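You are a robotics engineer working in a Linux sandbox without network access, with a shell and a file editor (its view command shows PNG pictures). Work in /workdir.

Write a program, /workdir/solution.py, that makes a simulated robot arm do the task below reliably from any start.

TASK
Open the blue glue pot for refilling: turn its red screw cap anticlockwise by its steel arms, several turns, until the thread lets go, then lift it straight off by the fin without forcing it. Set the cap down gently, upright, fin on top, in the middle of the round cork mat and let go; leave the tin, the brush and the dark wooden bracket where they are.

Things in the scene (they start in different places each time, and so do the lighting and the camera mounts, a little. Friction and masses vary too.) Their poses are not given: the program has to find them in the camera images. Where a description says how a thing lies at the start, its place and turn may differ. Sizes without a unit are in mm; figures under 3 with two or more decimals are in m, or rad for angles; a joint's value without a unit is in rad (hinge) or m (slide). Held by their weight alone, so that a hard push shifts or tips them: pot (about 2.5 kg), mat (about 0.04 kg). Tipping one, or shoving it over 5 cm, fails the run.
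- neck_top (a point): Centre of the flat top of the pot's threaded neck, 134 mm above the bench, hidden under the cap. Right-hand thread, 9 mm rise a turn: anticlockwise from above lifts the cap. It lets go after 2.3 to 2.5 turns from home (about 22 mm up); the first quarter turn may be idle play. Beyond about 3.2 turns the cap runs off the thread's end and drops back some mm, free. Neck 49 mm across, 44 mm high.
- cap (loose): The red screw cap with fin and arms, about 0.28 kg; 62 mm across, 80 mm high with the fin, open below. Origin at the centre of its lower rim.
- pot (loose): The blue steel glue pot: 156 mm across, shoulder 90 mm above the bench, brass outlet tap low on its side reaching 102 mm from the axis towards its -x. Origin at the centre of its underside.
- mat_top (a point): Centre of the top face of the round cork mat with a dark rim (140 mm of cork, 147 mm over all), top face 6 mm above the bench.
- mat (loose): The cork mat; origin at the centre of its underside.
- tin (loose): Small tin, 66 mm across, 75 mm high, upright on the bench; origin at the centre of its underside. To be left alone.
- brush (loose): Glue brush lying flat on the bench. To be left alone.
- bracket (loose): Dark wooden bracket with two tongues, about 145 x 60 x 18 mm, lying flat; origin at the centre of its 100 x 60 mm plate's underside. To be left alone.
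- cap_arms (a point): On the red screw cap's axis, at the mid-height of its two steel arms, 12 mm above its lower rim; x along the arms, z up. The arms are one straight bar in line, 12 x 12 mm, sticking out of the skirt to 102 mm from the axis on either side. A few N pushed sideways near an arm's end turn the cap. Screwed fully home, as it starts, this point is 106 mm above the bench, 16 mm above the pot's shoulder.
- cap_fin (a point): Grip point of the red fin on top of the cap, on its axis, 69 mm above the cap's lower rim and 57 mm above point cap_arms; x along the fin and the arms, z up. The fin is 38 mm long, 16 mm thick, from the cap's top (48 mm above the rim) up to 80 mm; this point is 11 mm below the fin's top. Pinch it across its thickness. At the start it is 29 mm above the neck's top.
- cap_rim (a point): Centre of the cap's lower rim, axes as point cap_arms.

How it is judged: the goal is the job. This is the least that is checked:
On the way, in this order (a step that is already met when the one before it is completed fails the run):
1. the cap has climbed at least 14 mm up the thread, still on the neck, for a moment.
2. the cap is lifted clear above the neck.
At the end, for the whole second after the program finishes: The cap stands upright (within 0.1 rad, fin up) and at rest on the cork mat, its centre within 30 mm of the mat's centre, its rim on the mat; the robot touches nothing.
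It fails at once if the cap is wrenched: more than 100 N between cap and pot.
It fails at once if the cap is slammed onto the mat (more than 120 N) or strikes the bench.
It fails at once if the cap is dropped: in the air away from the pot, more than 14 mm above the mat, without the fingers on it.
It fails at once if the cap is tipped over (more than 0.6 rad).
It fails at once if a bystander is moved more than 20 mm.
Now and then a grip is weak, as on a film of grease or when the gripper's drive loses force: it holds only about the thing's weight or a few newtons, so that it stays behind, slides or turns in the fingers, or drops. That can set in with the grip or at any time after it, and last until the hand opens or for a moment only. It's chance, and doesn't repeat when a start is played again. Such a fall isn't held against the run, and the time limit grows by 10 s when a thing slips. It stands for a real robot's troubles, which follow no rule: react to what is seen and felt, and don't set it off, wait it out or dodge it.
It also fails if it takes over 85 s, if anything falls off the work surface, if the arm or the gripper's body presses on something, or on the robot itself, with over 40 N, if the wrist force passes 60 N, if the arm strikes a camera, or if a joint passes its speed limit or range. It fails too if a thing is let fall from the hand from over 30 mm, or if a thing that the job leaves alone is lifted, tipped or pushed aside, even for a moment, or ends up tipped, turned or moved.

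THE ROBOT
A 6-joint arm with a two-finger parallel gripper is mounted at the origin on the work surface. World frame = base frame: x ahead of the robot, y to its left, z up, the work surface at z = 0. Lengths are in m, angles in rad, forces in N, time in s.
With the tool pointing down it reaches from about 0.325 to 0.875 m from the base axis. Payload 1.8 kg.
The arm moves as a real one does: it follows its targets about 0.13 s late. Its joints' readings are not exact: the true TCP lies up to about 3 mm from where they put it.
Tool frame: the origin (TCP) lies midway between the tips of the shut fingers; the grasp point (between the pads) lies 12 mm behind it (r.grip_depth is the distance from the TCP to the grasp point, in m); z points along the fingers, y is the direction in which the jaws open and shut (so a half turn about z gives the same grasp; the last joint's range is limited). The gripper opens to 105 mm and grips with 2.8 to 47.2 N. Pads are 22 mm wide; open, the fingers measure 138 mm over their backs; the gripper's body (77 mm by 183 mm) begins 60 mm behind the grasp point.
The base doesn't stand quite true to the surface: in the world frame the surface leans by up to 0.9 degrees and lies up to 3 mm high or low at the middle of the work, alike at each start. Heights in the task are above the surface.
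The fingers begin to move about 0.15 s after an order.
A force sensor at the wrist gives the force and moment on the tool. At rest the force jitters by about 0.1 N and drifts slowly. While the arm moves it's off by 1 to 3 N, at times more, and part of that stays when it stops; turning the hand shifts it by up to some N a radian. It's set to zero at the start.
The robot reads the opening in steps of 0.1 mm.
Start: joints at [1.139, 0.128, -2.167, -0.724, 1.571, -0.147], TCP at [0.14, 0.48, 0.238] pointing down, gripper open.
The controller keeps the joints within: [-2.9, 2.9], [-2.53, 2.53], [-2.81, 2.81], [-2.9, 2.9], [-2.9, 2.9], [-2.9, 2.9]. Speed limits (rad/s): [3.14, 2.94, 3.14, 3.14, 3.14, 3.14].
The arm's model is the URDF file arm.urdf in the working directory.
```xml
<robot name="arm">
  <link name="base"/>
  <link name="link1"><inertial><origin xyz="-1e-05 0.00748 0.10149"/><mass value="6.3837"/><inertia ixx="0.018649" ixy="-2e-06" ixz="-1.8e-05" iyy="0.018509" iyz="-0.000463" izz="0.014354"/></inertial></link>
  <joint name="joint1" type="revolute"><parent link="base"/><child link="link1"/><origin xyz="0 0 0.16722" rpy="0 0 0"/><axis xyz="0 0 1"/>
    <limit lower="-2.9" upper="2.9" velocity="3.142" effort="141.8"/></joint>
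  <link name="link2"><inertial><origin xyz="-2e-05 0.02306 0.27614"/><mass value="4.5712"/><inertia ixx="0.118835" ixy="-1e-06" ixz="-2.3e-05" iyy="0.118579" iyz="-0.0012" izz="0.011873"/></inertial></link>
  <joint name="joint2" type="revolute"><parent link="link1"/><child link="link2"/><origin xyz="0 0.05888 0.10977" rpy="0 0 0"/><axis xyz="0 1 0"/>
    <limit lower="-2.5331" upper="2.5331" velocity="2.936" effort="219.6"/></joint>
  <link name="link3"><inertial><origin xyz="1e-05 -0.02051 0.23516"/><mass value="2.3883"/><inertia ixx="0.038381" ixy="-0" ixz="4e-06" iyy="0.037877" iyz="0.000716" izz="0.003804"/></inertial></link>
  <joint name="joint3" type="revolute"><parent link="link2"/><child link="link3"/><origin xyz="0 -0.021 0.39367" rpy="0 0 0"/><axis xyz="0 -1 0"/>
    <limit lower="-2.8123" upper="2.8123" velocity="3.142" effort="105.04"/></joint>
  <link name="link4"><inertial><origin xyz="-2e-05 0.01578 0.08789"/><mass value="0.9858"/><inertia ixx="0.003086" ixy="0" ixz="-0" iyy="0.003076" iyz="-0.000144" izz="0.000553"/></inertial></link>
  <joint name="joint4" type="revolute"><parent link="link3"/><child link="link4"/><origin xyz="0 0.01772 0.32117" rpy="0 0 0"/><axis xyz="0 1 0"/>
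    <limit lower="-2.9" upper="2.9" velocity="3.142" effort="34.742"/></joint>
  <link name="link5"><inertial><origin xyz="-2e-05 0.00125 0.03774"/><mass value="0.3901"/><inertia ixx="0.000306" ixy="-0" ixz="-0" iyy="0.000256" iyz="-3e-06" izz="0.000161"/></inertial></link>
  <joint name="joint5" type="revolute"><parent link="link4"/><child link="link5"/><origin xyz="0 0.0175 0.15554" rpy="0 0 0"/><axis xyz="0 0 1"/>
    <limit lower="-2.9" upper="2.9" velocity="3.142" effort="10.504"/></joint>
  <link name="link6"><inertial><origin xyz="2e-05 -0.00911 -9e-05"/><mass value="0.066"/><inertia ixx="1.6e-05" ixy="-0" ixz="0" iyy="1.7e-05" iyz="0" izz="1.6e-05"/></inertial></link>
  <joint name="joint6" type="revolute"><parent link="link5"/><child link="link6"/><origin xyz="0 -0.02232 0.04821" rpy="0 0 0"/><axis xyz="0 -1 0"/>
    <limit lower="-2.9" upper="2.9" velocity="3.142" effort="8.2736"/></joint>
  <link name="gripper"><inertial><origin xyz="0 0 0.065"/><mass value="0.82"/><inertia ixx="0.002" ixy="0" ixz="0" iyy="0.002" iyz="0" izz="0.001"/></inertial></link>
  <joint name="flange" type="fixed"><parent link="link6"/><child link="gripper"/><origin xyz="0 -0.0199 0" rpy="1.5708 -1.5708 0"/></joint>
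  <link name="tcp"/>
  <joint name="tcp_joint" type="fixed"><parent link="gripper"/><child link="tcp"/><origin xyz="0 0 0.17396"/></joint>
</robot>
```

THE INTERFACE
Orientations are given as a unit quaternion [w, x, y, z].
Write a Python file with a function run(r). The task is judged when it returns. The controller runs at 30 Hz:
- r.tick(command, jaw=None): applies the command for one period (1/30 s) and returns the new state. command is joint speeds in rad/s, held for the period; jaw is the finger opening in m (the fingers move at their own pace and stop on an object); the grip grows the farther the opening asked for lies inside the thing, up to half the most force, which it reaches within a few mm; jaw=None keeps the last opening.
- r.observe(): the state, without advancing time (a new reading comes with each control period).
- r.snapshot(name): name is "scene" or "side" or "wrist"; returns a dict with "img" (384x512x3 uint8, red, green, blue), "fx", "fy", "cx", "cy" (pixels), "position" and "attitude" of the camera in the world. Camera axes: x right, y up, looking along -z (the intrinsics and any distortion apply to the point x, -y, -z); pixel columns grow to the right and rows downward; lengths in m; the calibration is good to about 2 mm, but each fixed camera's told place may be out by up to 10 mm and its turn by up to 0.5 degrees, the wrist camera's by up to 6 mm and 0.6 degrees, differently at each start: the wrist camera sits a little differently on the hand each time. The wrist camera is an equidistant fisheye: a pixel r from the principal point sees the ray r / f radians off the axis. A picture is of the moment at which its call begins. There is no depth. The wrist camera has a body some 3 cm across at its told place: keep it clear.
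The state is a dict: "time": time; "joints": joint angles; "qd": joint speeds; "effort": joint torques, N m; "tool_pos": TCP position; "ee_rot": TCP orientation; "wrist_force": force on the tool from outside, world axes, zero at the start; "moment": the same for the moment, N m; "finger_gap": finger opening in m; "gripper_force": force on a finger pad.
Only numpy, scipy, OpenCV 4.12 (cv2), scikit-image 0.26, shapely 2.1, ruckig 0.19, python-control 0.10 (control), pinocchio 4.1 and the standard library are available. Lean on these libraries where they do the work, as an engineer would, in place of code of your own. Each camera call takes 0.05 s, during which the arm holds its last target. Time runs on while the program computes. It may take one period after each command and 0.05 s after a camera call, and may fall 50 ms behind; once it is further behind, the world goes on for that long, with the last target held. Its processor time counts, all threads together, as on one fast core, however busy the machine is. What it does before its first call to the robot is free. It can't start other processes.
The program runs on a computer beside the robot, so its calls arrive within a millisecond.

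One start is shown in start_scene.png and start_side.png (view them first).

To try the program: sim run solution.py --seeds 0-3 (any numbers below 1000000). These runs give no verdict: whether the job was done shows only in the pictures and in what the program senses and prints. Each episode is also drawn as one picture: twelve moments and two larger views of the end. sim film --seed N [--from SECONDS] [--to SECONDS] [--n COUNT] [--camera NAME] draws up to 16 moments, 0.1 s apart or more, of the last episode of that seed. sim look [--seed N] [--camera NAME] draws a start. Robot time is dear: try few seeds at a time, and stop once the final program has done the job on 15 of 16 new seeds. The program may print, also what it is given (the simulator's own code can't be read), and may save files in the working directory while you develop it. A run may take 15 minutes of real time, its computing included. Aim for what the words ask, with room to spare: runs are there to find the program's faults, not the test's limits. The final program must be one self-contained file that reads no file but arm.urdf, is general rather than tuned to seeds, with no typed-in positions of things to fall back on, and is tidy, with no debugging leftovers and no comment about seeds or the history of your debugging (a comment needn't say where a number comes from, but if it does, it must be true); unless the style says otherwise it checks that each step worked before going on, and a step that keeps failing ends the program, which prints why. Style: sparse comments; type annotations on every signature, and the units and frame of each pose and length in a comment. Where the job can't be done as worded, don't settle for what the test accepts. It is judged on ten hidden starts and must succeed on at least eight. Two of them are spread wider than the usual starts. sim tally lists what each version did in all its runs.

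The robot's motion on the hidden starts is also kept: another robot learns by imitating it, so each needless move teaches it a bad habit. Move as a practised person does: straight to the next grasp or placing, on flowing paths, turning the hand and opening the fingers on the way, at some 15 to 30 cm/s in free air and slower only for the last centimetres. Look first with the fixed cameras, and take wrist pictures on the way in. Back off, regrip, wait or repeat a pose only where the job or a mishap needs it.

View /workdir/start_scene.png

View /workdir/start_side.png

```bash
cd /workdir; ls -la; sim --help; sim run --help; sim look --help; sim film --help; nproc; python3 --version
```

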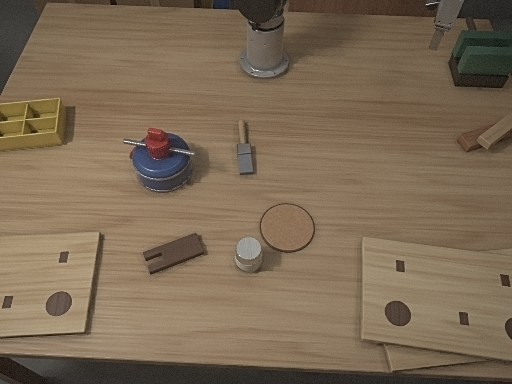

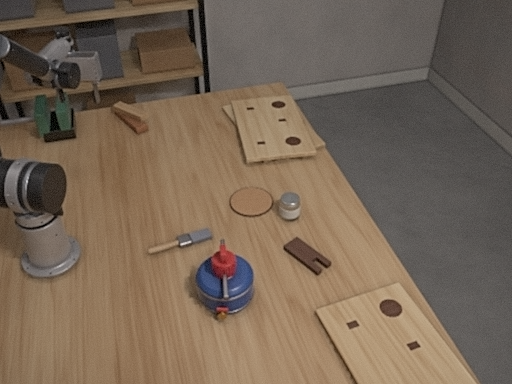

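```text
total 560
drwxr-xr-x  3 agent agent   4096 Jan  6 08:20 .
drwxr-xr-x 23 root  root    4096 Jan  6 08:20 ..
-rw-r--r--  1 agent agent   3051 Jan  1  1970 arm.urdf
drwxr-xr-x  2 agent agent   4096 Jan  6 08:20 pics
-rw-r--r--  1 agent agent 262655 Jan  1  1970 start_scene.png
-rw-r--r--  1 agent agent 290001 Jan  1  1970 start_side.png
usage: sim [-h] {run,look,film,tally} ...

positional arguments:
  {run,look,film,tally}

options:
  -h, --help            show this help message and exit
usage: sim run [-h] [--seeds SEEDS] [--film] program

positional arguments:
  program

options:
  -h, --help     show this help message and exit
  --seeds SEEDS
  --film
usage: sim look [-h] [--seed SEED] [--camera CAMERA]

options:
  -h, --help       show this help message and exit
  --seed SEED
  --camera CAMERA
usage: sim film [-h] [--seed SEED] [--from START] [--to STOP] [--n N]
                [--camera CAMERA]

options:
  -h, --help       show this help message and exit
  --seed SEED
  --from START
  --to STOP
  --n N
  --camera CAMERA
4
Python 3.13.15
```

```bash
cd /workdir; for s in 0 1 2 3 4 5; do sim look --seed $s; done; sim look --seed 0 --camera wrist; ls pics; sim tally
```

```text
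picture: /workdir/pics/look_1.png
picture: /workdir/pics/look_2.png
picture: /workdir/pics/look_3.png
picture: /workdir/pics/look_4.png
picture: /workdir/pics/look_5.png
picture: /workdir/pics/look_6.png
picture: /workdir/pics/look_7.png
look_1.png
look_2.png
look_3.png
look_4.png
look_5.png
look_6.png
look_7.png
no runs yet
```

```bash
cd /workdir; python3 -c "
import cv2,numpy as np
I=[cv2.imread(f'pics/look_{i}.png') for i in range(1,8)]
print([i.shape for i in I])
cv2.imwrite('m.png',np.vstack([np.hstack(I[0:2]),np.hstack(I[2:4]),np.hstack(I[4:6])]))"
```

View /workdir/m.png

View /workdir/pics/look_7.png

```text
[(384, 512, 3), (384, 512, 3), (384, 512, 3), (384, 512, 3), (384, 512, 3), (384, 512, 3), (384, 512, 3)]
```

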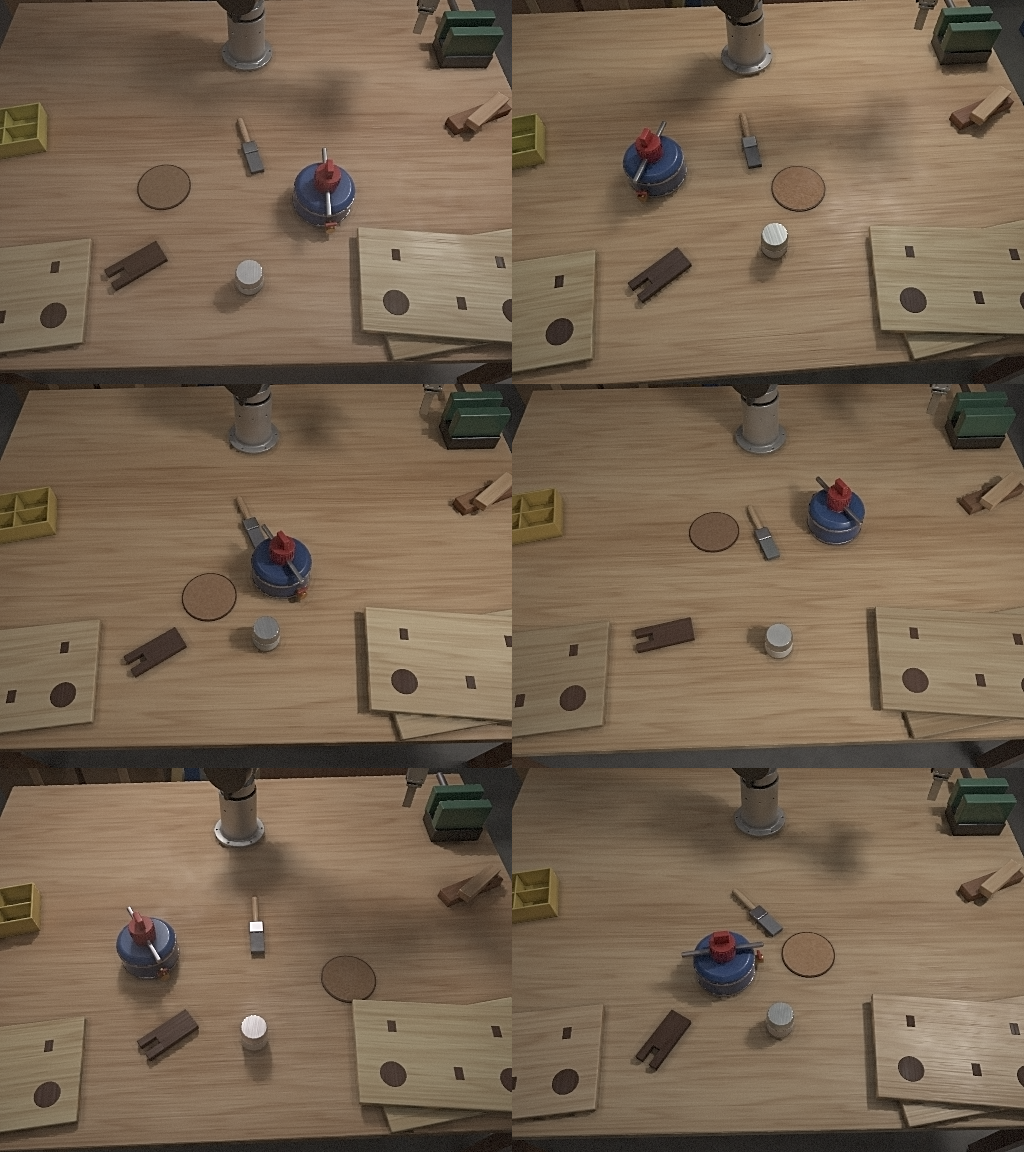

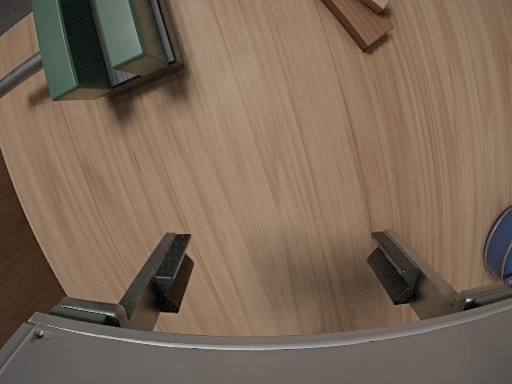

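```bash
cd /workdir; mkdir -p dev data; cat > dev/cap.py <<'E'
import pickle,time,numpy as np
def run(r):
    d={n:r.snapshot(n) for n in("scene","side","wrist")}
    d['state']=r.observe()
    pickle.dump(d,open(f"data/s_{time.time():.3f}.pkl","wb"))
    for n in("scene","side","wrist"): print(n,{k:np.round(v,4).tolist() for k,v in d[n].items() if k!='img'})
    print(d['state'],[a for a in dir(r) if a[0]!='_'])
E
sim run dev/cap.py --seeds 0-7; ls data pics
```

```text
seed 0: ran (1.45 s)
  peaks (forces smoothed over 0.04 s; joint_speed as a share of its limit): {'wrist_N': 0.01, 'joint_speed': 0.0}
  printed:
    scene {'fx': 449.5596, 'fy': 449.5596, 'cx': 254.3966, 'cy': 187.5576, 'position': [1.1921, -0.0014, 1.0584], 'attitude': [0.6872, 0.2, 0.1926, 0.6713]}
    side {'fx': 527.4332, 'fy': 527.4332, 'cx': 246.9794, 'cy': 188.0098, 'position': [0.3115, -1.2221, 1.1487], 'attitude': [0.8985, 0.424, -0.0541, -0.1002]}
    wrist {'fx': 297.3186, 'fy': 297.3186, 'cx': 255.7783, 'cy': 188.6093, 'position': [0.1488, 0.5589, 0.3913], 'attitude': [0.9791, -0.1451, 0.0208, -0.1407]}
    {'time': 0.15, 'joints': array([ 1.1392765 ,  0.12881132, -2.16789772, -0.72373912,  1.57079799,
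           -0.14669499]), 'qd': array([ 2.17548478e-05,  4.67873769e-04, -2.87287115e-04, -2.31052716e-04,
           -8.39943511e-05, -8.04721705e-04]), 'effort': array([ 1.50571113e-01, -1.67105860e+01,  2.02330670e+01, -3.29335990e+00,
           -2.99610177e-03,  2.73287917e-03]), 'tool_pos': array([0.14023785, 0.47933511, 0.23757766]), 'ee_rot': array([ 5.16765634e-04,  8.00308639e-01,  5.99587276e-01, -9.56078666e-04]), 'wrist_force': array([-0.01983513,  0.09699104, -0.06666857]), 'moment': array([-0.01034727,  0.0047345 ,  0.02003895]), 'gripper_force': 0.0, 'finger_gap': 0.105336} ['MotionError', 'grip_depth', 'observe', 'snapshot', 'tick']
seed 1: ran (1.45 s)
  peaks (forces smoothed over 0.04 s; joint_speed as a share of its limit): {'wrist_N': 0.01, 'joint_speed': 0.0}
  printed:
    scene {'fx': 449.5596, 'fy': 449.5596, 'cx': 254.3966, 'cy': 187.5576, 'position': [1.1969, -0.0219, 1.0164], 'attitude': [0.7012, 0.21, 0.1924, 0.6536]}
    side {'fx': 527.4332, 'fy': 527.4332, 'cx': 246.9794, 'cy': 188.0098, 'position': [0.311, -1.2081, 1.1635], 'attitude': [0.8988, 0.4197, -0.047, -0.1175]}
    wrist {'fx': 297.3186, 'fy': 297.3186, 'cx': 255.7783, 'cy': 188.6093, 'position': [0.1488, 0.5589, 0.3913], 'attitude': [0.9791, -0.1451, 0.0208, -0.1407]}
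    {'time': 0.15, 'joints': array([ 1.13928356,  0.12879778, -2.16789934, -0.72374369,  1.57079671,
           -0.14670532]), 'qd': array([ 3.32421884e-05, -5.44035502e-04,  1.46574978e-04,  2.10021209e-04,
            1.66904716e-04,  6.54755431e-04]), 'effort': array([ 1.43832265e-01, -1.66981273e+01,  2.02297398e+01, -3.28810993e+00,
            3.05486155e-03,  1.68402175e-03]), 'tool_pos': array([0.14023507, 0.47933674, 0.23758456]), 'ee_rot': array([ 5.13402846e-04,  8.00303433e-01,  5.99594239e-01, -9.48523792e-04]), 'wrist_force': array([ 0.09170348, -0.01618037,  0.01203245]), 'moment': array([ 0.01670598, -0.00033136,  0.00034905]), 'gripper_force': 0.0, 'finger_gap': 0.105336} ['MotionError', 'grip_depth', 'observe', 'snapshot', 'tick']
seed 2: ran (1.45 s)
  peaks (forces smoothed over 0.04 s; joint_speed as a share of its limit): {'wrist_N': 0.01, 'joint_speed': 0.0}
  printed:
    scene {'fx': 449.5596, 'fy': 449.5596, 'cx': 254.3966, 'cy': 187.5576, 'position': [1.2102, 0.0079, 1.0403], 'attitude': [0.6853, 0.1954, 0.2003, 0.6724]}
    side {'fx': 527.4332, 'fy': 527.4332, 'cx': 246.9794, 'cy': 188.0098, 'position': [0.3082, -1.2016, 1.186], 'attitude': [0.9027, 0.413, -0.06, -0.105]}
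    wrist {'fx': 297.3186, 'fy': 297.3186, 'cx': 255.7783, 'cy': 188.6093, 'position': [0.1488, 0.5588, 0.3913], 'attitude': [0.9791, -0.1451, 0.0208, -0.1407]}
    {'time': 0.15, 'joints': array([ 1.13928858,  0.12879868, -2.16790384, -0.72374933,  1.5708022 ,
           -0.14669675]), 'qd': array([-3.76278586e-04,  4.01764968e-04,  5.14034400e-04,  5.14725138e-04,
            2.69874664e-04, -7.78293036e-05]), 'effort': array([ 1.48383120e-01, -1.67092277e+01,  2.02306132e+01, -3.28902394e+00,
           -2.11564235e-03, -1.91251082e-03]), 'tool_pos': array([0.14023127, 0.47933726, 0.23758327]), 'ee_rot': array([ 5.10938580e-04,  8.00304498e-01,  5.99592819e-01, -9.49720153e-04]), 'wrist_force': array([-0.06973791,  0.01366692,  0.04914065]), 'moment': array([0.00203419, 0.0039499 , 0.00041921]), 'gripper_force': 0.0, 'finger_gap': 0.105336} ['MotionError', 'grip_depth', 'observe', 'snapshot', 'tick']
seed 3: ran (1.45 s)
  peaks (forces smoothed over 0.04 s; joint_speed as a share of its limit): {'wrist_N': 0.01, 'joint_speed': 0.0}
  printed:
    scene {'fx': 449.5596, 'fy': 449.5596, 'cx': 254.3966, 'cy': 187.5576, 'position': [1.2107, -0.0067, 1.042], 'attitude': [0.6899, 0.1967, 0.1976, 0.6681]}
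    side {'fx': 527.4332, 'fy': 527.4332, 'cx': 246.9794, 'cy': 188.0098, 'position': [0.2909, -1.1944, 1.151], 'attitude': [0.9003, 0.4183, -0.0596, -0.1047]}
    wrist {'fx': 297.3186, 'fy': 297.3186, 'cx': 255.7783, 'cy': 188.6093, 'position': [0.1488, 0.5589, 0.3913], 'attitude': [0.9791, -0.1451, 0.0208, -0.1407]}
    {'time': 0.15, 'joints': array([ 1.13930525,  0.12880156, -2.16789037, -0.7237446 ,  1.57079472,
           -0.14670506]), 'qd': array([2.11308429e-04, 5.11795089e-04, 5.94719291e-04, 9.78037624e-05,
           8.62122522e-04, 3.21641765e-04]), 'effort': array([ 1.46296853e-01, -1.67097132e+01,  2.02291029e+01, -3.29015197e+00,
           -7.87074784e-03, -4.10803729e-03]), 'tool_pos': array([0.1402267 , 0.47934315, 0.23758686]), 'ee_rot': array([ 5.12834894e-04,  8.00297011e-01,  5.99602817e-01, -9.45359825e-04]), 'wrist_force': array([ 0.03410481, -0.05858395, -0.10798672]), 'moment': array([-0.00646514,  0.01398311,  0.01391355]), 'gripper_force': 0.0, 'finger_gap': 0.105336} ['MotionError', 'grip_depth', 'observe', 'snapshot', 'tick']
seed 4: ran (1.45 s)
  peaks (forces smoothed over 0.04 s; joint_speed as a share of its limit): {'wrist_N': 0.01, 'joint_speed': 0.0}
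  printed:
    scene {'fx': 449.5596, 'fy': 449.5596, 'cx': 254.3966, 'cy': 187.5576, 'position': [1.2079, 0.0172, 1.0449], 'attitude': [0.6892, 0.207, 0.2059, 0.6631]}
    side {'fx': 527.4332, 'fy': 527.4332, 'cx': 246.9794, 'cy': 188.0098, 'position': [0.3264, -1.2366, 1.1784], 'attitude': [0.9019, 0.4206, -0.0448, -0.088]}
    wrist {'fx': 297.3186, 'fy': 297.3186, 'cx': 255.7783, 'cy': 188.6093, 'position': [0.1488, 0.5589, 0.3913], 'attitude': [0.9791, -0.1451, 0.0208, -0.1407]}
    {'time': 0.15, 'joints': array([ 1.13930523,  0.12879477, -2.16788081, -0.72373324,  1.57079171,
           -0.14670049]), 'qd': array([-6.93933779e-04,  1.70694643e-04,  2.01324962e-04,  9.59583755e-05,
            1.79580183e-04, -4.54503928e-04]), 'effort': array([ 1.43322958e-01, -1.67119427e+01,  2.02256015e+01, -3.28546930e+00,
            9.55507842e-04, -3.18965400e-03]), 'tool_pos': array([0.1402281 , 0.47934461, 0.23759215]), 'ee_rot': array([ 5.12972787e-04,  8.00298386e-01,  5.99600985e-01, -9.42447830e-04]), 'wrist_force': array([ 0.09740114, -0.0357637 ,  0.14865449]), 'moment': array([ 0.01849042, -0.0058624 ,  0.00951514]), 'gripper_force': 0.0, 'finger_gap': 0.105336} ['MotionError', 'grip_depth', 'observe', 'snapshot', 'tick']
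seed 5: ran (1.45 s)
  peaks (forces smoothed over 0.04 s; joint_speed as a share of its limit): {'wrist_N': 0.01, 'joint_speed': 0.0}
  printed:
    scene {'fx': 449.5596, 'fy': 449.5596, 'cx': 254.3966, 'cy': 187.5576, 'position': [1.2004, -0.0112, 1.0428], 'attitude': [0.6849, 0.2, 0.1928, 0.6736]}
    side {'fx': 527.4332, 'fy': 527.4332, 'cx': 246.9794, 'cy': 188.0098, 'position': [0.2918, -1.2118, 1.1711], 'attitude': [0.8958, 0.4257, -0.0498, -0.1175]}
    wrist {'fx': 297.3186, 'fy': 297.3186, 'cx': 255.7783, 'cy': 188.6093, 'position': [0.1488, 0.5588, 0.3913], 'attitude': [0.9791, -0.1451, 0.0208, -0.1407]}
    {'time': 0.15, 'joints': array([ 1.13929607,  0.12881795, -2.16789729, -0.72374671,  1.5707949 ,
           -0.14671184]), 'qd': array([-2.35732141e-05,  8.70024675e-04,  4.57589683e-04,  2.64090888e-04,
            3.84853487e-04, -1.17677608e-03]), 'effort': array([ 1.48286943e-01, -1.67081409e+01,  2.02250065e+01, -3.29001216e+00,
            3.76867201e-04,  1.71918299e-03]), 'tool_pos': array([0.14022974, 0.479339  , 0.23757612]), 'ee_rot': array([ 5.17796698e-04,  8.00297722e-01,  5.99601849e-01, -9.54727895e-04]), 'wrist_force': array([-0.15514316, -0.16667954,  0.10474825]), 'moment': array([-0.00253773, -0.00184767, -0.00396421]), 'gripper_force': 0.0, 'finger_gap': 0.105336} ['MotionError', 'grip_depth', 'observe', 'snapshot', 'tick']
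seed 6: ran (1.45 s)
  peaks (forces smoothed over 0.04 s; joint_speed as a share of its limit): {'wrist_N': 0.01, 'joint_speed': 0.0}
  printed:
    scene {'fx': 449.5596, 'fy': 449.5596, 'cx': 254.3966, 'cy': 187.5576, 'position': [1.1947, -0.0039, 1.0504], 'attitude': [0.6962, 0.2003, 0.1914, 0.6622]}
    side {'fx': 527.4332, 'fy': 527.4332, 'cx': 246.9794, 'cy': 188.0098, 'position': [0.3099, -1.2177, 1.1651], 'attitude': [0.8997, 0.4238, -0.0605, -0.0855]}
    wrist {'fx': 297.3186, 'fy': 297.3186, 'cx': 255.7783, 'cy': 188.6093, 'position': [0.1488, 0.5589, 0.3913], 'attitude': [0.9791, -0.1451, 0.0208, -0.1407]}
    {'time': 0.15, 'joints': array([ 1.13929687,  0.12880508, -2.16788461, -0.72375752,  1.57080068,
           -0.14671482]), 'qd': array([-6.62358002e-05, -3.73089409e-04,  6.28745634e-04,  5.10979620e-04,
           -1.03029360e-03, -8.61696116e-04]), 'effort': array([ 1.44710027e-01, -1.67117266e+01,  2.02323351e+01, -3.29187441e+00,
            3.31160313e-03,  2.91170689e-03]), 'tool_pos': array([0.14023169, 0.47934718, 0.2375903 ]), 'ee_rot': array([ 5.06595603e-04,  8.00296604e-01,  5.99603373e-01, -9.40117565e-04]), 'wrist_force': array([ 0.10374912,  0.02728344, -0.13629601]), 'moment': array([0.01699146, 0.00144153, 0.00326585]), 'gripper_force': 0.0, 'finger_gap': 0.105336} ['MotionError', 'grip_depth', 'observe', 'snapshot', 'tick']
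seed 7: ran (1.45 s)
  peaks (forces smoothed over 0.04 s; joint_speed as a share of its limit): {'wrist_N': 0.01, 'joint_speed': 0.0}
  printed:
    scene {'fx': 449.5596, 'fy': 449.5596, 'cx': 254.3966, 'cy': 187.5576, 'position': [1.1856, -0.0155, 1.0169], 'attitude': [0.7004, 0.1988, 0.1983, 0.6562]}
    side {'fx': 527.4332, 'fy': 527.4332, 'cx': 246.9794, 'cy': 188.0098, 'position': [0.2919, -1.224, 1.1714], 'attitude': [0.8987, 0.4213, -0.0452, -0.1133]}
    wrist {'fx': 297.3186, 'fy': 297.3186, 'cx': 255.7783, 'cy': 188.6093, 'position': [0.1488, 0.5589, 0.3913], 'attitude': [0.9791, -0.1451, 0.0208, -0.1407]}
    {'time': 0.15, 'joints': array([ 1.13929793,  0.12880292, -2.16789864, -0.72374633,  1.57079959,
           -0.14668251]), 'qd': array([-8.23816494e-04, -8.51034220e-06,  4.77704478e-04,  3.29555364e-04,
           -9.53114287e-05, -4.90141248e-04]), 'effort': array([ 1.48958988e-01, -1.67048226e+01,  2.02364636e+01, -3.29214369e+00,
           -5.28717896e-03, -7.89069237e-03]), 'tool_pos': array([0.14022789, 0.47933962, 0.23758287]), 'ee_rot': array([ 5.12578202e-04,  8.00305963e-01,  5.99590861e-01, -9.49989475e-04]), 'wrist_force': array([-0.07838607, -0.05987945, -0.18467091]), 'moment': array([-0.00422876,  0.01289022, -0.0024885 ]), 'gripper_force': 0.0, 'finger_gap': 0.105336} ['MotionError', 'grip_depth', 'observe', 'snapshot', 'tick']
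8 run
data:
s_1799223811.046.pkl
s_1799223811.157.pkl
s_1799223811.260.pkl
s_1799223811.281.pkl
s_1799223814.546.pkl
s_1799223814.963.pkl
s_1799223816.607.pkl
s_1799223817.288.pkl

pics:
look_1.png
look_2.png
look_3.png
look_4.png
look_5.png
look_6.png
look_7.png
```

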